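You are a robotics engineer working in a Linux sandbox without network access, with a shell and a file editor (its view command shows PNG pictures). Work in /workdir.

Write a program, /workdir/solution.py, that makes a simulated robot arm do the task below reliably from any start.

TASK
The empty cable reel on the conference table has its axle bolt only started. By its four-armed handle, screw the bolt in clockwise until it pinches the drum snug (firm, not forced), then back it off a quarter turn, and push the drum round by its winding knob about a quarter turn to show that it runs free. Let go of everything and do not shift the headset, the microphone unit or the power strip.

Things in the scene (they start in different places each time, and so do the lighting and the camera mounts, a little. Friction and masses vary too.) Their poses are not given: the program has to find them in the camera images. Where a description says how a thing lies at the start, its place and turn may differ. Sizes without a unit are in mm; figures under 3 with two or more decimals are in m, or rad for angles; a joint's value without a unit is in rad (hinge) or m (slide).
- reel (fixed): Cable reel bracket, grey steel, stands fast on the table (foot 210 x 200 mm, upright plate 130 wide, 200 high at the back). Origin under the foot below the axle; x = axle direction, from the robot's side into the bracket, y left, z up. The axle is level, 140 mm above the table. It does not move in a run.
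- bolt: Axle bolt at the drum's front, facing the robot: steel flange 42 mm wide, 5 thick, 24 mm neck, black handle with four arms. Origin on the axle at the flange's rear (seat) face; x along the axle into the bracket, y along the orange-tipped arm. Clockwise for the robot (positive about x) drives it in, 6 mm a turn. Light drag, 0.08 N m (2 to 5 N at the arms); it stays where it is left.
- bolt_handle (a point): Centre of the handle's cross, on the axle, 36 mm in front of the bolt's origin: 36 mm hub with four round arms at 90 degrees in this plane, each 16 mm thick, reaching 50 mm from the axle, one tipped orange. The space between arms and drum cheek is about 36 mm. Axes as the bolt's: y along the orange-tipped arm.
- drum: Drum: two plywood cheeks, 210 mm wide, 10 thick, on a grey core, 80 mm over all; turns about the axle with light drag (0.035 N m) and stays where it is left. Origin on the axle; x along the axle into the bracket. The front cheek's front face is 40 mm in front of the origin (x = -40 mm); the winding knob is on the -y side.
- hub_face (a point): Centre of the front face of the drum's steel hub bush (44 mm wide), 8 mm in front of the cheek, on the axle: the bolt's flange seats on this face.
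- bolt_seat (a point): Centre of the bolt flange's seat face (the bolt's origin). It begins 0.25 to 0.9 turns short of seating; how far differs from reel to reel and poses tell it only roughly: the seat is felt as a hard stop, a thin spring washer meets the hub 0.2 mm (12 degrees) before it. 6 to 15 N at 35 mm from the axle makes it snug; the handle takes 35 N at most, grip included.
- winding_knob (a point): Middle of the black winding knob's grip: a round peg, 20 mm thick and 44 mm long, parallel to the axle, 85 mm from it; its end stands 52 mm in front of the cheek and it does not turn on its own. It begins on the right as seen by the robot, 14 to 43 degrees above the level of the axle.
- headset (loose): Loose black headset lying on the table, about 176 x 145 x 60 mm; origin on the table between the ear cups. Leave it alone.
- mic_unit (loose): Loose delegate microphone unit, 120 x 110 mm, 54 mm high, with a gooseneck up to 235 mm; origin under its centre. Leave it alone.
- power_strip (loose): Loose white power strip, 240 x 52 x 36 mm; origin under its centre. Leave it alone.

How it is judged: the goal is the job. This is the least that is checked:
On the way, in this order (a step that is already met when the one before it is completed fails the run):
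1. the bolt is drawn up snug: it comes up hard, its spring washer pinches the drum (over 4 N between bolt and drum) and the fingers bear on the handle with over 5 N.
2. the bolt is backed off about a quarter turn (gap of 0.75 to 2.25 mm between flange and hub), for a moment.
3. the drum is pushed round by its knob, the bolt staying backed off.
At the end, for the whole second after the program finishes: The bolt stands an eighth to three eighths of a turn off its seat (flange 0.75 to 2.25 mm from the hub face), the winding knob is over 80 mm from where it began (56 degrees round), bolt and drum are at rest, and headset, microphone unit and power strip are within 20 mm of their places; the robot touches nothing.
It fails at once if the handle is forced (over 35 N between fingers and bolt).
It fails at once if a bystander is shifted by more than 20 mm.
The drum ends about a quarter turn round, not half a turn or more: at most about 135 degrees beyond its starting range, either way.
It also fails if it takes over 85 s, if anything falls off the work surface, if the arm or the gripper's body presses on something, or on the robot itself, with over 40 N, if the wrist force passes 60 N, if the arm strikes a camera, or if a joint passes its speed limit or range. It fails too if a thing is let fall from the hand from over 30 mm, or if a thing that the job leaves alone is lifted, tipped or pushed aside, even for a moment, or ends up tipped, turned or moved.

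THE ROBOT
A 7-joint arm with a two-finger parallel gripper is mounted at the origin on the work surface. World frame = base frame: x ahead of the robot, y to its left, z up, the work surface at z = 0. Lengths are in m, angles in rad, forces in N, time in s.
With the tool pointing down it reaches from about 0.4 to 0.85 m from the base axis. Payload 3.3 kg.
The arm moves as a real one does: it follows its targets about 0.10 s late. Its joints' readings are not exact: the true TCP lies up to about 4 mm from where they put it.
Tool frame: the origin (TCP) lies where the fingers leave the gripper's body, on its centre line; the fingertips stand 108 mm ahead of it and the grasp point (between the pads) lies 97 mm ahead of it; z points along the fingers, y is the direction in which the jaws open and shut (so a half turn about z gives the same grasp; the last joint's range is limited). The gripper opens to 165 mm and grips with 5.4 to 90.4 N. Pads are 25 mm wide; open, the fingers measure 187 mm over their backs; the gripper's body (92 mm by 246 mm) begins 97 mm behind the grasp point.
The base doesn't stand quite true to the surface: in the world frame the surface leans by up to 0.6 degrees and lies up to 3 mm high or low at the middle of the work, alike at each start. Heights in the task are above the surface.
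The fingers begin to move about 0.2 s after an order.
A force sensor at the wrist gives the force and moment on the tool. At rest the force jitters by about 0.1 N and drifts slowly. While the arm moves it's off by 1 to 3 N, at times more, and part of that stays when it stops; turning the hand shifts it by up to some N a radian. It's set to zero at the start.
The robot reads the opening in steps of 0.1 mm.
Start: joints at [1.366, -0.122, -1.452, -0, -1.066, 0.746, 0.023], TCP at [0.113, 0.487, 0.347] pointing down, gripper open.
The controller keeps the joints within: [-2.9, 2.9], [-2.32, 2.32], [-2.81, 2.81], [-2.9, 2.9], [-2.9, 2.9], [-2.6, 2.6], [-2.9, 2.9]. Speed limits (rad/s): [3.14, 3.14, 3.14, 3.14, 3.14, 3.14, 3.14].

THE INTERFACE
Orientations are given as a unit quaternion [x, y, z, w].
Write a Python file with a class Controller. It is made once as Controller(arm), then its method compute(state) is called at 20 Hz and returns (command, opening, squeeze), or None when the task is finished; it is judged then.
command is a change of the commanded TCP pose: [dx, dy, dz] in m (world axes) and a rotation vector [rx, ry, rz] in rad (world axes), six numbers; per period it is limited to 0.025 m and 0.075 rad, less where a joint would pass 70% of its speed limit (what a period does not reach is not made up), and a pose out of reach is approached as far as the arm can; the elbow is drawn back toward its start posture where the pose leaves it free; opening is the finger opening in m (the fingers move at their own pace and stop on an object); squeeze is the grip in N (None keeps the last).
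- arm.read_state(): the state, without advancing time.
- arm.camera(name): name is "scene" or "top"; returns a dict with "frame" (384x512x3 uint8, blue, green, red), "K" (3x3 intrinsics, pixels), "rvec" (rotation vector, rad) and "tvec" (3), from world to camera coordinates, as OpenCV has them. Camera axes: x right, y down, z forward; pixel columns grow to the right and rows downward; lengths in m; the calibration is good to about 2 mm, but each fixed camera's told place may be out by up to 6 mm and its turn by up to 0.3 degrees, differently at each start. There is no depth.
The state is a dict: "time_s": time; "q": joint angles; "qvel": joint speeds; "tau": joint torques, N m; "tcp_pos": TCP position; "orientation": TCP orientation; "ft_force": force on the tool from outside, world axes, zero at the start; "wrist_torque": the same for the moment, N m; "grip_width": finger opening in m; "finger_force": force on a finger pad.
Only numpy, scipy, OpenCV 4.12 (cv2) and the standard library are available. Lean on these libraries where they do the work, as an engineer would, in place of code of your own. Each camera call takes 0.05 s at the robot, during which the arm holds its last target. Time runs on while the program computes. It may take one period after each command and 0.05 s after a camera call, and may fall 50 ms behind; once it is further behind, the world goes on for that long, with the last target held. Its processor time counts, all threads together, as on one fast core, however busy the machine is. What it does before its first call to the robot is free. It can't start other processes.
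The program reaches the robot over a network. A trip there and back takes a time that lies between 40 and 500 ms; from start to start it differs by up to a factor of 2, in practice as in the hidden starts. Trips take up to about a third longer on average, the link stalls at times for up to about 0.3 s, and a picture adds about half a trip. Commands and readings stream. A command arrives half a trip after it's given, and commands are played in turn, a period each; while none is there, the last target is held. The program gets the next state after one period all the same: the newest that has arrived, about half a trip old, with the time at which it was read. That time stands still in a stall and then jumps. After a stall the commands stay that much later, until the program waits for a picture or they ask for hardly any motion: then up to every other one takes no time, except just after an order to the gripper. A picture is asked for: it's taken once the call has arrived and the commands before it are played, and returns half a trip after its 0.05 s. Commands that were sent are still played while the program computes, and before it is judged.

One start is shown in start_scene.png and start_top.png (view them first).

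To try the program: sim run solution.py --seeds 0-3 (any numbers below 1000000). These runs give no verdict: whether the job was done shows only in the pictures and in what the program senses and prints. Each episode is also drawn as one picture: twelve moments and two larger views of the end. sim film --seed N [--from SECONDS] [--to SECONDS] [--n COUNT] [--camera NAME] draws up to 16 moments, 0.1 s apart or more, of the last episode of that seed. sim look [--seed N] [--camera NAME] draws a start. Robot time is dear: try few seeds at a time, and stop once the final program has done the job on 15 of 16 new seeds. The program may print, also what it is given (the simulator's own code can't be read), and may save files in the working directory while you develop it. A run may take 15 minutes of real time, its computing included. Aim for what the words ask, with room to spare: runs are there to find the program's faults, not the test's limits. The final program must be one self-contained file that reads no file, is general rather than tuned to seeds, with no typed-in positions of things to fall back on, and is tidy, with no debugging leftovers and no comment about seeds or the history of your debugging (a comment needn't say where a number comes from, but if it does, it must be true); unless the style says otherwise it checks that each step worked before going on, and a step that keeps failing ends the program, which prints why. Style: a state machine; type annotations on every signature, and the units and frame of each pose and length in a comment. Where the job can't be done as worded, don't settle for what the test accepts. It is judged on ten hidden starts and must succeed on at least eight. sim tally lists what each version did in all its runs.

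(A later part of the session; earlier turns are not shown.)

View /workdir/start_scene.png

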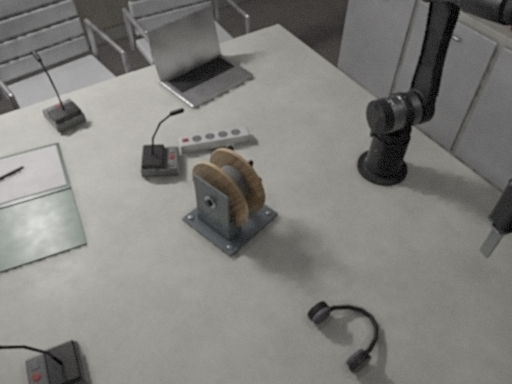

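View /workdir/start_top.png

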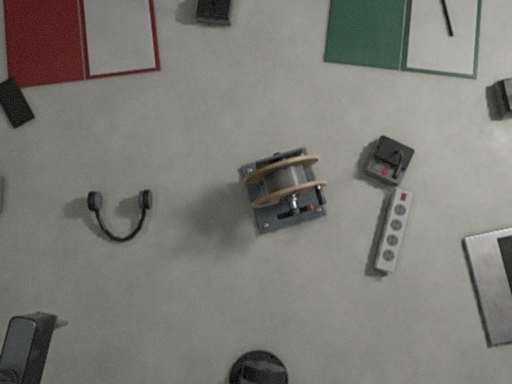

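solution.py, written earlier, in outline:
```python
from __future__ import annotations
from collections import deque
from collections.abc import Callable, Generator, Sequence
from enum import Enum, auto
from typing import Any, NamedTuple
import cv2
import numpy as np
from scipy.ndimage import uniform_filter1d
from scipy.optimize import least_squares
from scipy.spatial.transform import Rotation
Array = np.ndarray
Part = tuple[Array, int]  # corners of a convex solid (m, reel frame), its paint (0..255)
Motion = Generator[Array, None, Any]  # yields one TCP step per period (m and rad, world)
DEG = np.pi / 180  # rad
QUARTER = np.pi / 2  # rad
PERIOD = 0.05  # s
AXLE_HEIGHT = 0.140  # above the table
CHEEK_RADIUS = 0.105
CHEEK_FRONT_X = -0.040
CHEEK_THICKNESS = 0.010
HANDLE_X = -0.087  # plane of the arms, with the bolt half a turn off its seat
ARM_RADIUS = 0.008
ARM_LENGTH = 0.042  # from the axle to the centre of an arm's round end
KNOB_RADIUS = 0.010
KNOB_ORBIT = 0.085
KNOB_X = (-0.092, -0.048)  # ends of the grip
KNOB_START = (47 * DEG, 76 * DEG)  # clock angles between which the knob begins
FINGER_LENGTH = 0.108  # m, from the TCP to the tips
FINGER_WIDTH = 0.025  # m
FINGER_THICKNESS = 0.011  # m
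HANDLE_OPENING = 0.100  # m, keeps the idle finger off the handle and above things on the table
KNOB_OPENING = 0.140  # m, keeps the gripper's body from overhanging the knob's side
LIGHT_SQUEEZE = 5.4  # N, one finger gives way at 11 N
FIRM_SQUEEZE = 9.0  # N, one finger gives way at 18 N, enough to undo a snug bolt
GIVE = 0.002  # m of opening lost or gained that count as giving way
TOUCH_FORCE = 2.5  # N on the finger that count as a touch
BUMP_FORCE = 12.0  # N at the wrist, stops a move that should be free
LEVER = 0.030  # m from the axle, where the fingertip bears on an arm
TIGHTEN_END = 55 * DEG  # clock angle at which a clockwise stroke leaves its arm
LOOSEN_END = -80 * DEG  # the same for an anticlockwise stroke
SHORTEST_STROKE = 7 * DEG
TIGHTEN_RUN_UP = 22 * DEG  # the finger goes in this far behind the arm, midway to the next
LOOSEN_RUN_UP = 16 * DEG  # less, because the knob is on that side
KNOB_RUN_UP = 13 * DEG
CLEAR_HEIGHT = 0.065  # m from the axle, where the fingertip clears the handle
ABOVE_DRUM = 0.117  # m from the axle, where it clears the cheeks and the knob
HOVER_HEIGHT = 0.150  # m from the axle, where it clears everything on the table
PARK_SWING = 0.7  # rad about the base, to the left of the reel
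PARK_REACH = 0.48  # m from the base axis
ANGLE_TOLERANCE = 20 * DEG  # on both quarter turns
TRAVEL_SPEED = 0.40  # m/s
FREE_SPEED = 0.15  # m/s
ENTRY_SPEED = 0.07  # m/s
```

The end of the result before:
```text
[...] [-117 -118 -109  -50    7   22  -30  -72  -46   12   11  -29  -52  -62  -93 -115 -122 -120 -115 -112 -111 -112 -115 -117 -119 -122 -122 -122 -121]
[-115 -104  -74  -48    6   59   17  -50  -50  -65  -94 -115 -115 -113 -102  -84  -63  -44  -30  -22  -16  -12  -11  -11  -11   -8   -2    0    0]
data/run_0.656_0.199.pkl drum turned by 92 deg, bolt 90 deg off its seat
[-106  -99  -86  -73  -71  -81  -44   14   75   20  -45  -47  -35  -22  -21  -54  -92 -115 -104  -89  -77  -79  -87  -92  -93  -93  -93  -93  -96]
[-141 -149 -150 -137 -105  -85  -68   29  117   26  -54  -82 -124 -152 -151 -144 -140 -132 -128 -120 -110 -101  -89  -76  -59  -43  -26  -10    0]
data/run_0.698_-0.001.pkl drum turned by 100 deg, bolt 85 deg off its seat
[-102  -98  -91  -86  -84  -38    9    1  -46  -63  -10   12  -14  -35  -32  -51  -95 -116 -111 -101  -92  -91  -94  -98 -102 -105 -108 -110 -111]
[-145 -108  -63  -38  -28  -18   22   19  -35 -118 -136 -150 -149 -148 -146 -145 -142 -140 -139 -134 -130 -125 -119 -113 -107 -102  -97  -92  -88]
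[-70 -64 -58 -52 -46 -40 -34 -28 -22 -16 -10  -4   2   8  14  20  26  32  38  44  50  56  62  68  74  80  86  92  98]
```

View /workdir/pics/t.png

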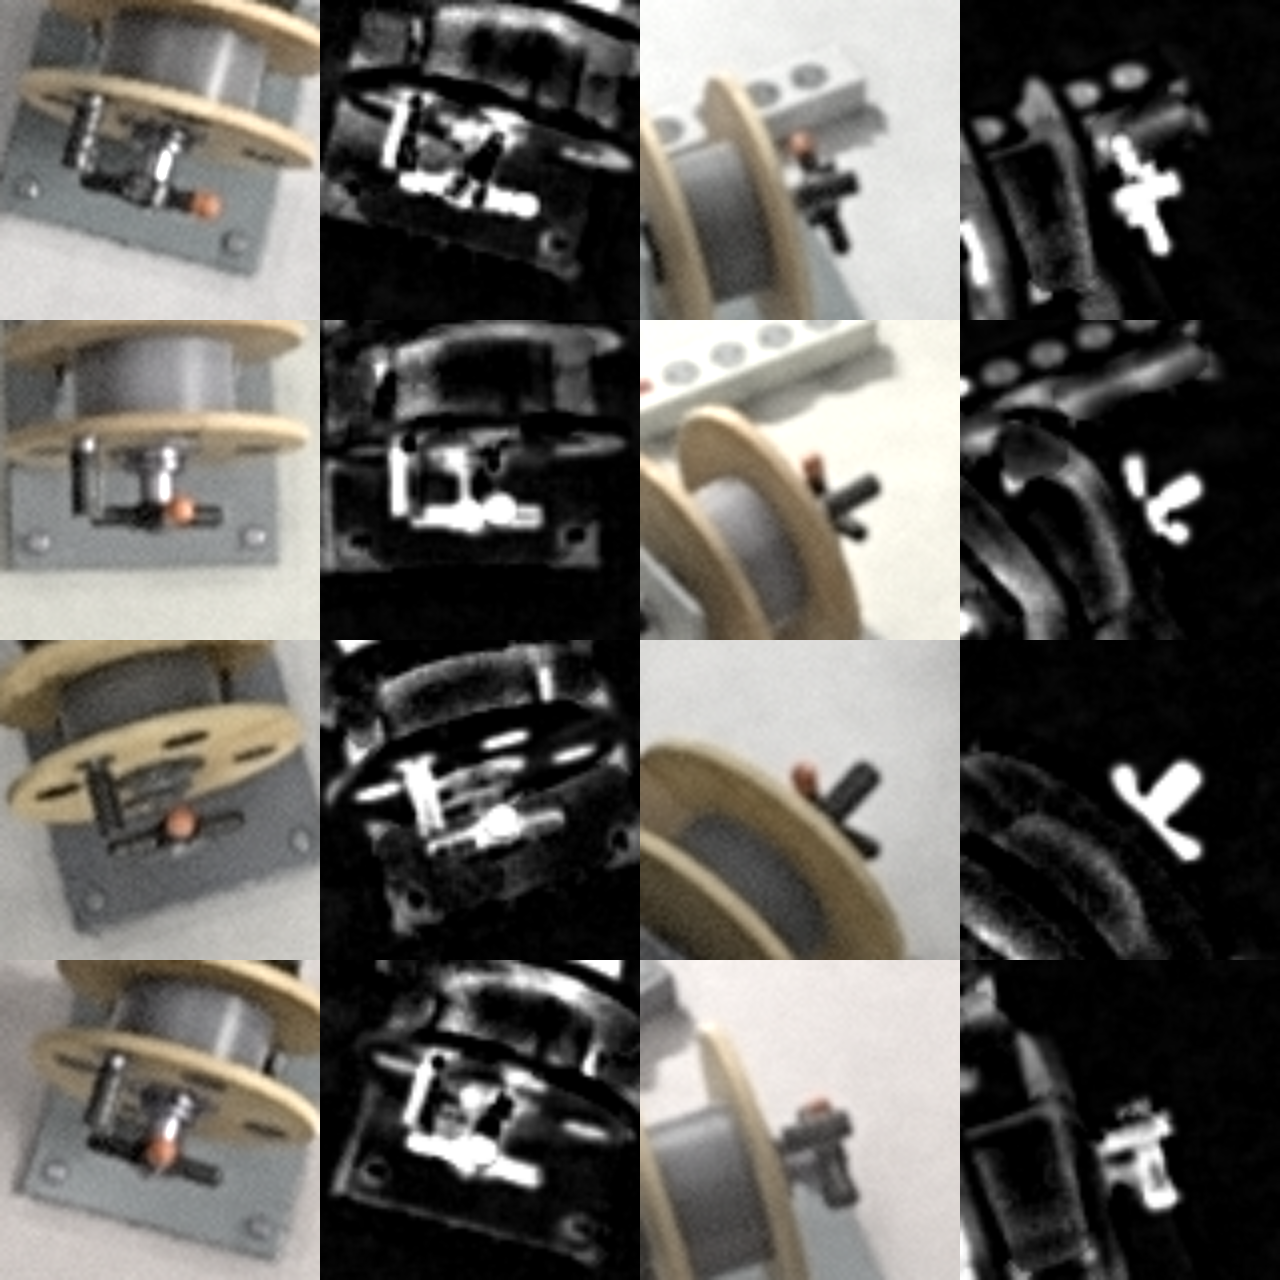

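```bash
cd /workdir; cat > dev/t6.py <<'E'
import sys,pickle,glob; sys.path.insert(0,'.')
from solution import *
np.set_printoptions(linewidth=250,precision=0,suppress=True)
D=[]
for f in sorted(glob.glob('data/run_*')):
    log,pics,rep,reels=pickle.load(open(f,'rb'))
    for i in range(0,len(pics),4):
        D.append(([[c for n,c in pics[i:i+2]],[c for n,c in pics[i+2:i+4]]],reels))
def mk(sh,disc,op):
    v=View(sh); im=np.mean([x['frame'] for x in sh],0,dtype=np.float32); im*=100/np.median(im[::4,::4].reshape(-1,3),0)
    g=np.log(cv2.GaussianBlur(cv2.cvtColor(im,6),(0,0),.6)+10)
    if op: g=cv2.morphologyEx(g,cv2.MORPH_OPEN,np.ones((op,op),np.uint8))
    dark=cv2.morphologyEx(g,cv2.MORPH_BLACKHAT,cv2.getStructuringElement(2,(disc,disc)))
    v.blackness=np.clip(np.maximum(dark,8*(v.redness-.6*v.yellowness-.06))/.6,0,1); return v
K=np.arange(-80,104,2)*DEG; A=np.arange(-44,46,2)*DEG
for disc,op in((13,0),(19,0),(25,0),(13,3),(19,3),(25,3),(19,5)):
    o=[]
    for shs,reels in D:
        V=[mk(sh,disc,op) for sh in shs]
        k=np.array([[v.score_knob(q,a) for a in K] for v,q in zip(V,reels)]); t=k.sum(0); b=K[t.argmax()]
        h=np.array([[v.score_handle(q,a) for a in A] for v,q in zip(V,reels)])
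        o.append((b/DEG,t.max(),t.max()-t[abs(K-b)>18*DEG].max(),A[h[0].argmax()]/DEG,A[h[1].argmax()]/DEG,A[h.sum(0).argmax()]/DEG,100*np.ptp(h.sum(0))))
    print(disc,op); print(np.array(o).T.round().astype(int))
E
python3 dev/t6.py
```

```text
13 0
[[ 50  52 -42  54  56 -40  70  70 -22  68  70 -32]
 [ 76  72  75  50  44  82 125 126 193  69  72  38]
 [ 80 133  89  54  36 135  92  86 290  95 102 163]
 [-24 -20 -16 -14  24  24  32  18  20  -2  12  12]
 [-26 -22 -26 -14  16  16  38  14  12   2   8   8]
 [-26 -20 -24 -14  16  16  34  16  12   2   8  10]
 [ 18  18  18  37  31  19  48  47  29  21  21  20]]
19 0
[[-14 -14 -14  52  54 -40  70  70 -22  70  70 -28]
 [148 139 192 102 100  94 135 134 202  77  77 113]
 [ 67  61  76  99  84 116  87  84 284  95  96 168]
 [-20 -20 -22 -14  24  24  32  16  20  -2  14  18]
 [-28 -24 -38 -14  16  18  34  10   8   2   8   8]
 [-28 -22 -24 -14  16  18  34  10  12   2   8   8]
 [ 11  10   9  30  24  16  44  42  27  18  19  18]]
25 0
[[-10 -14 -14  52  54 -40  72  72 -22  68  70 -28]
 [200 179 248 109 109 103 147 145 231  82  81 143]
 [111  92  99 101  88  52  81  79 264  87  91 168]
 [-20 -20 -12 -14  24  24  32  20  20  -2  14  14]
 [-32 -24 -40 -14  16  18  34  10   6   2   8   8]
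 [-28 -22 -32 -14  16  16  34  10  12   2   8  10]
 [  8   8   7  27  22  13  36  34  23  16  18  16]]
13 3
[[ 50  50 -42  56  56 -40  70  70 -22  68  70 -32]
 [ 52  46  54  26  35  62 117 114 160  63  55 -31]
 [ 60 100 100  37  31 122  91  89 264  97  97 109]
 [-24 -20   0 -14  24  24  32  18  20   2  12  14]
 [-26 -20 -26 -14  16  16  38  14  12   2   8   8]
 [-26 -20 -24 -14  16  16  34  16  12   2   8  10]
 [ 18  18  18  38  30  18  50  47  28  22  22  20]]
19 3
[[-14 -14 -14  52  54 -40  70  70 -22  68  70 -30]
 [126  95 113  82  83  75 129 125 174  70  69  82]
 [ 67  43  29  89  76 130  90  89 268  99  94 161]
 [-20 -20 -20 -14  24  24  34  16  18   0  14  18]
 [-28 -22 -38 -14  16  18  36  10   6   2   8   8]
 [-28 -20 -24 -14  16  20  34  10  12   2  10  10]
 [ 11  13  10  31  24  16  45  42  26  19  19  18]]
25 3
[[-12 -14 -14  52  54 -40  70  70 -22  68  68 -28]
 [174 137 146  96 105  98 140 138 221  82  74 124]
 [106  75  42  98  90  89  83  81 278  90  88 195]
 [-20 -20 -22 -14  24  24  32  16  20  -2  14  18]
 [-28 -20 -38 -12  16  18  36   6   6   2   8   8]
 [-28 -20 -24 -14  16  18  36   6  12   2   8  10]
 [  9  11   9  28  22  15  37  33  21  16  17  16]]
19 5
[[ 50  50 -42  52  54 -40  70  70 -22  68  68 -30]
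 [ 35  40  87  64  63  73 123 119 143  72  65  85]
 [  1  21  59  74  59 138  95  94 246 103  97 181]
 [-20 -12   4 -14  24  24  34  16  16   0  14  14]
 [-28 -24 -32 -14  16  20  36   8 -24   2   8   8]
 [-24 -20 -24 -14  16  20  36  12  12   2  10  10]
 [ 14  13  14  35  26  18  47  40  24  18  19  19]]
```

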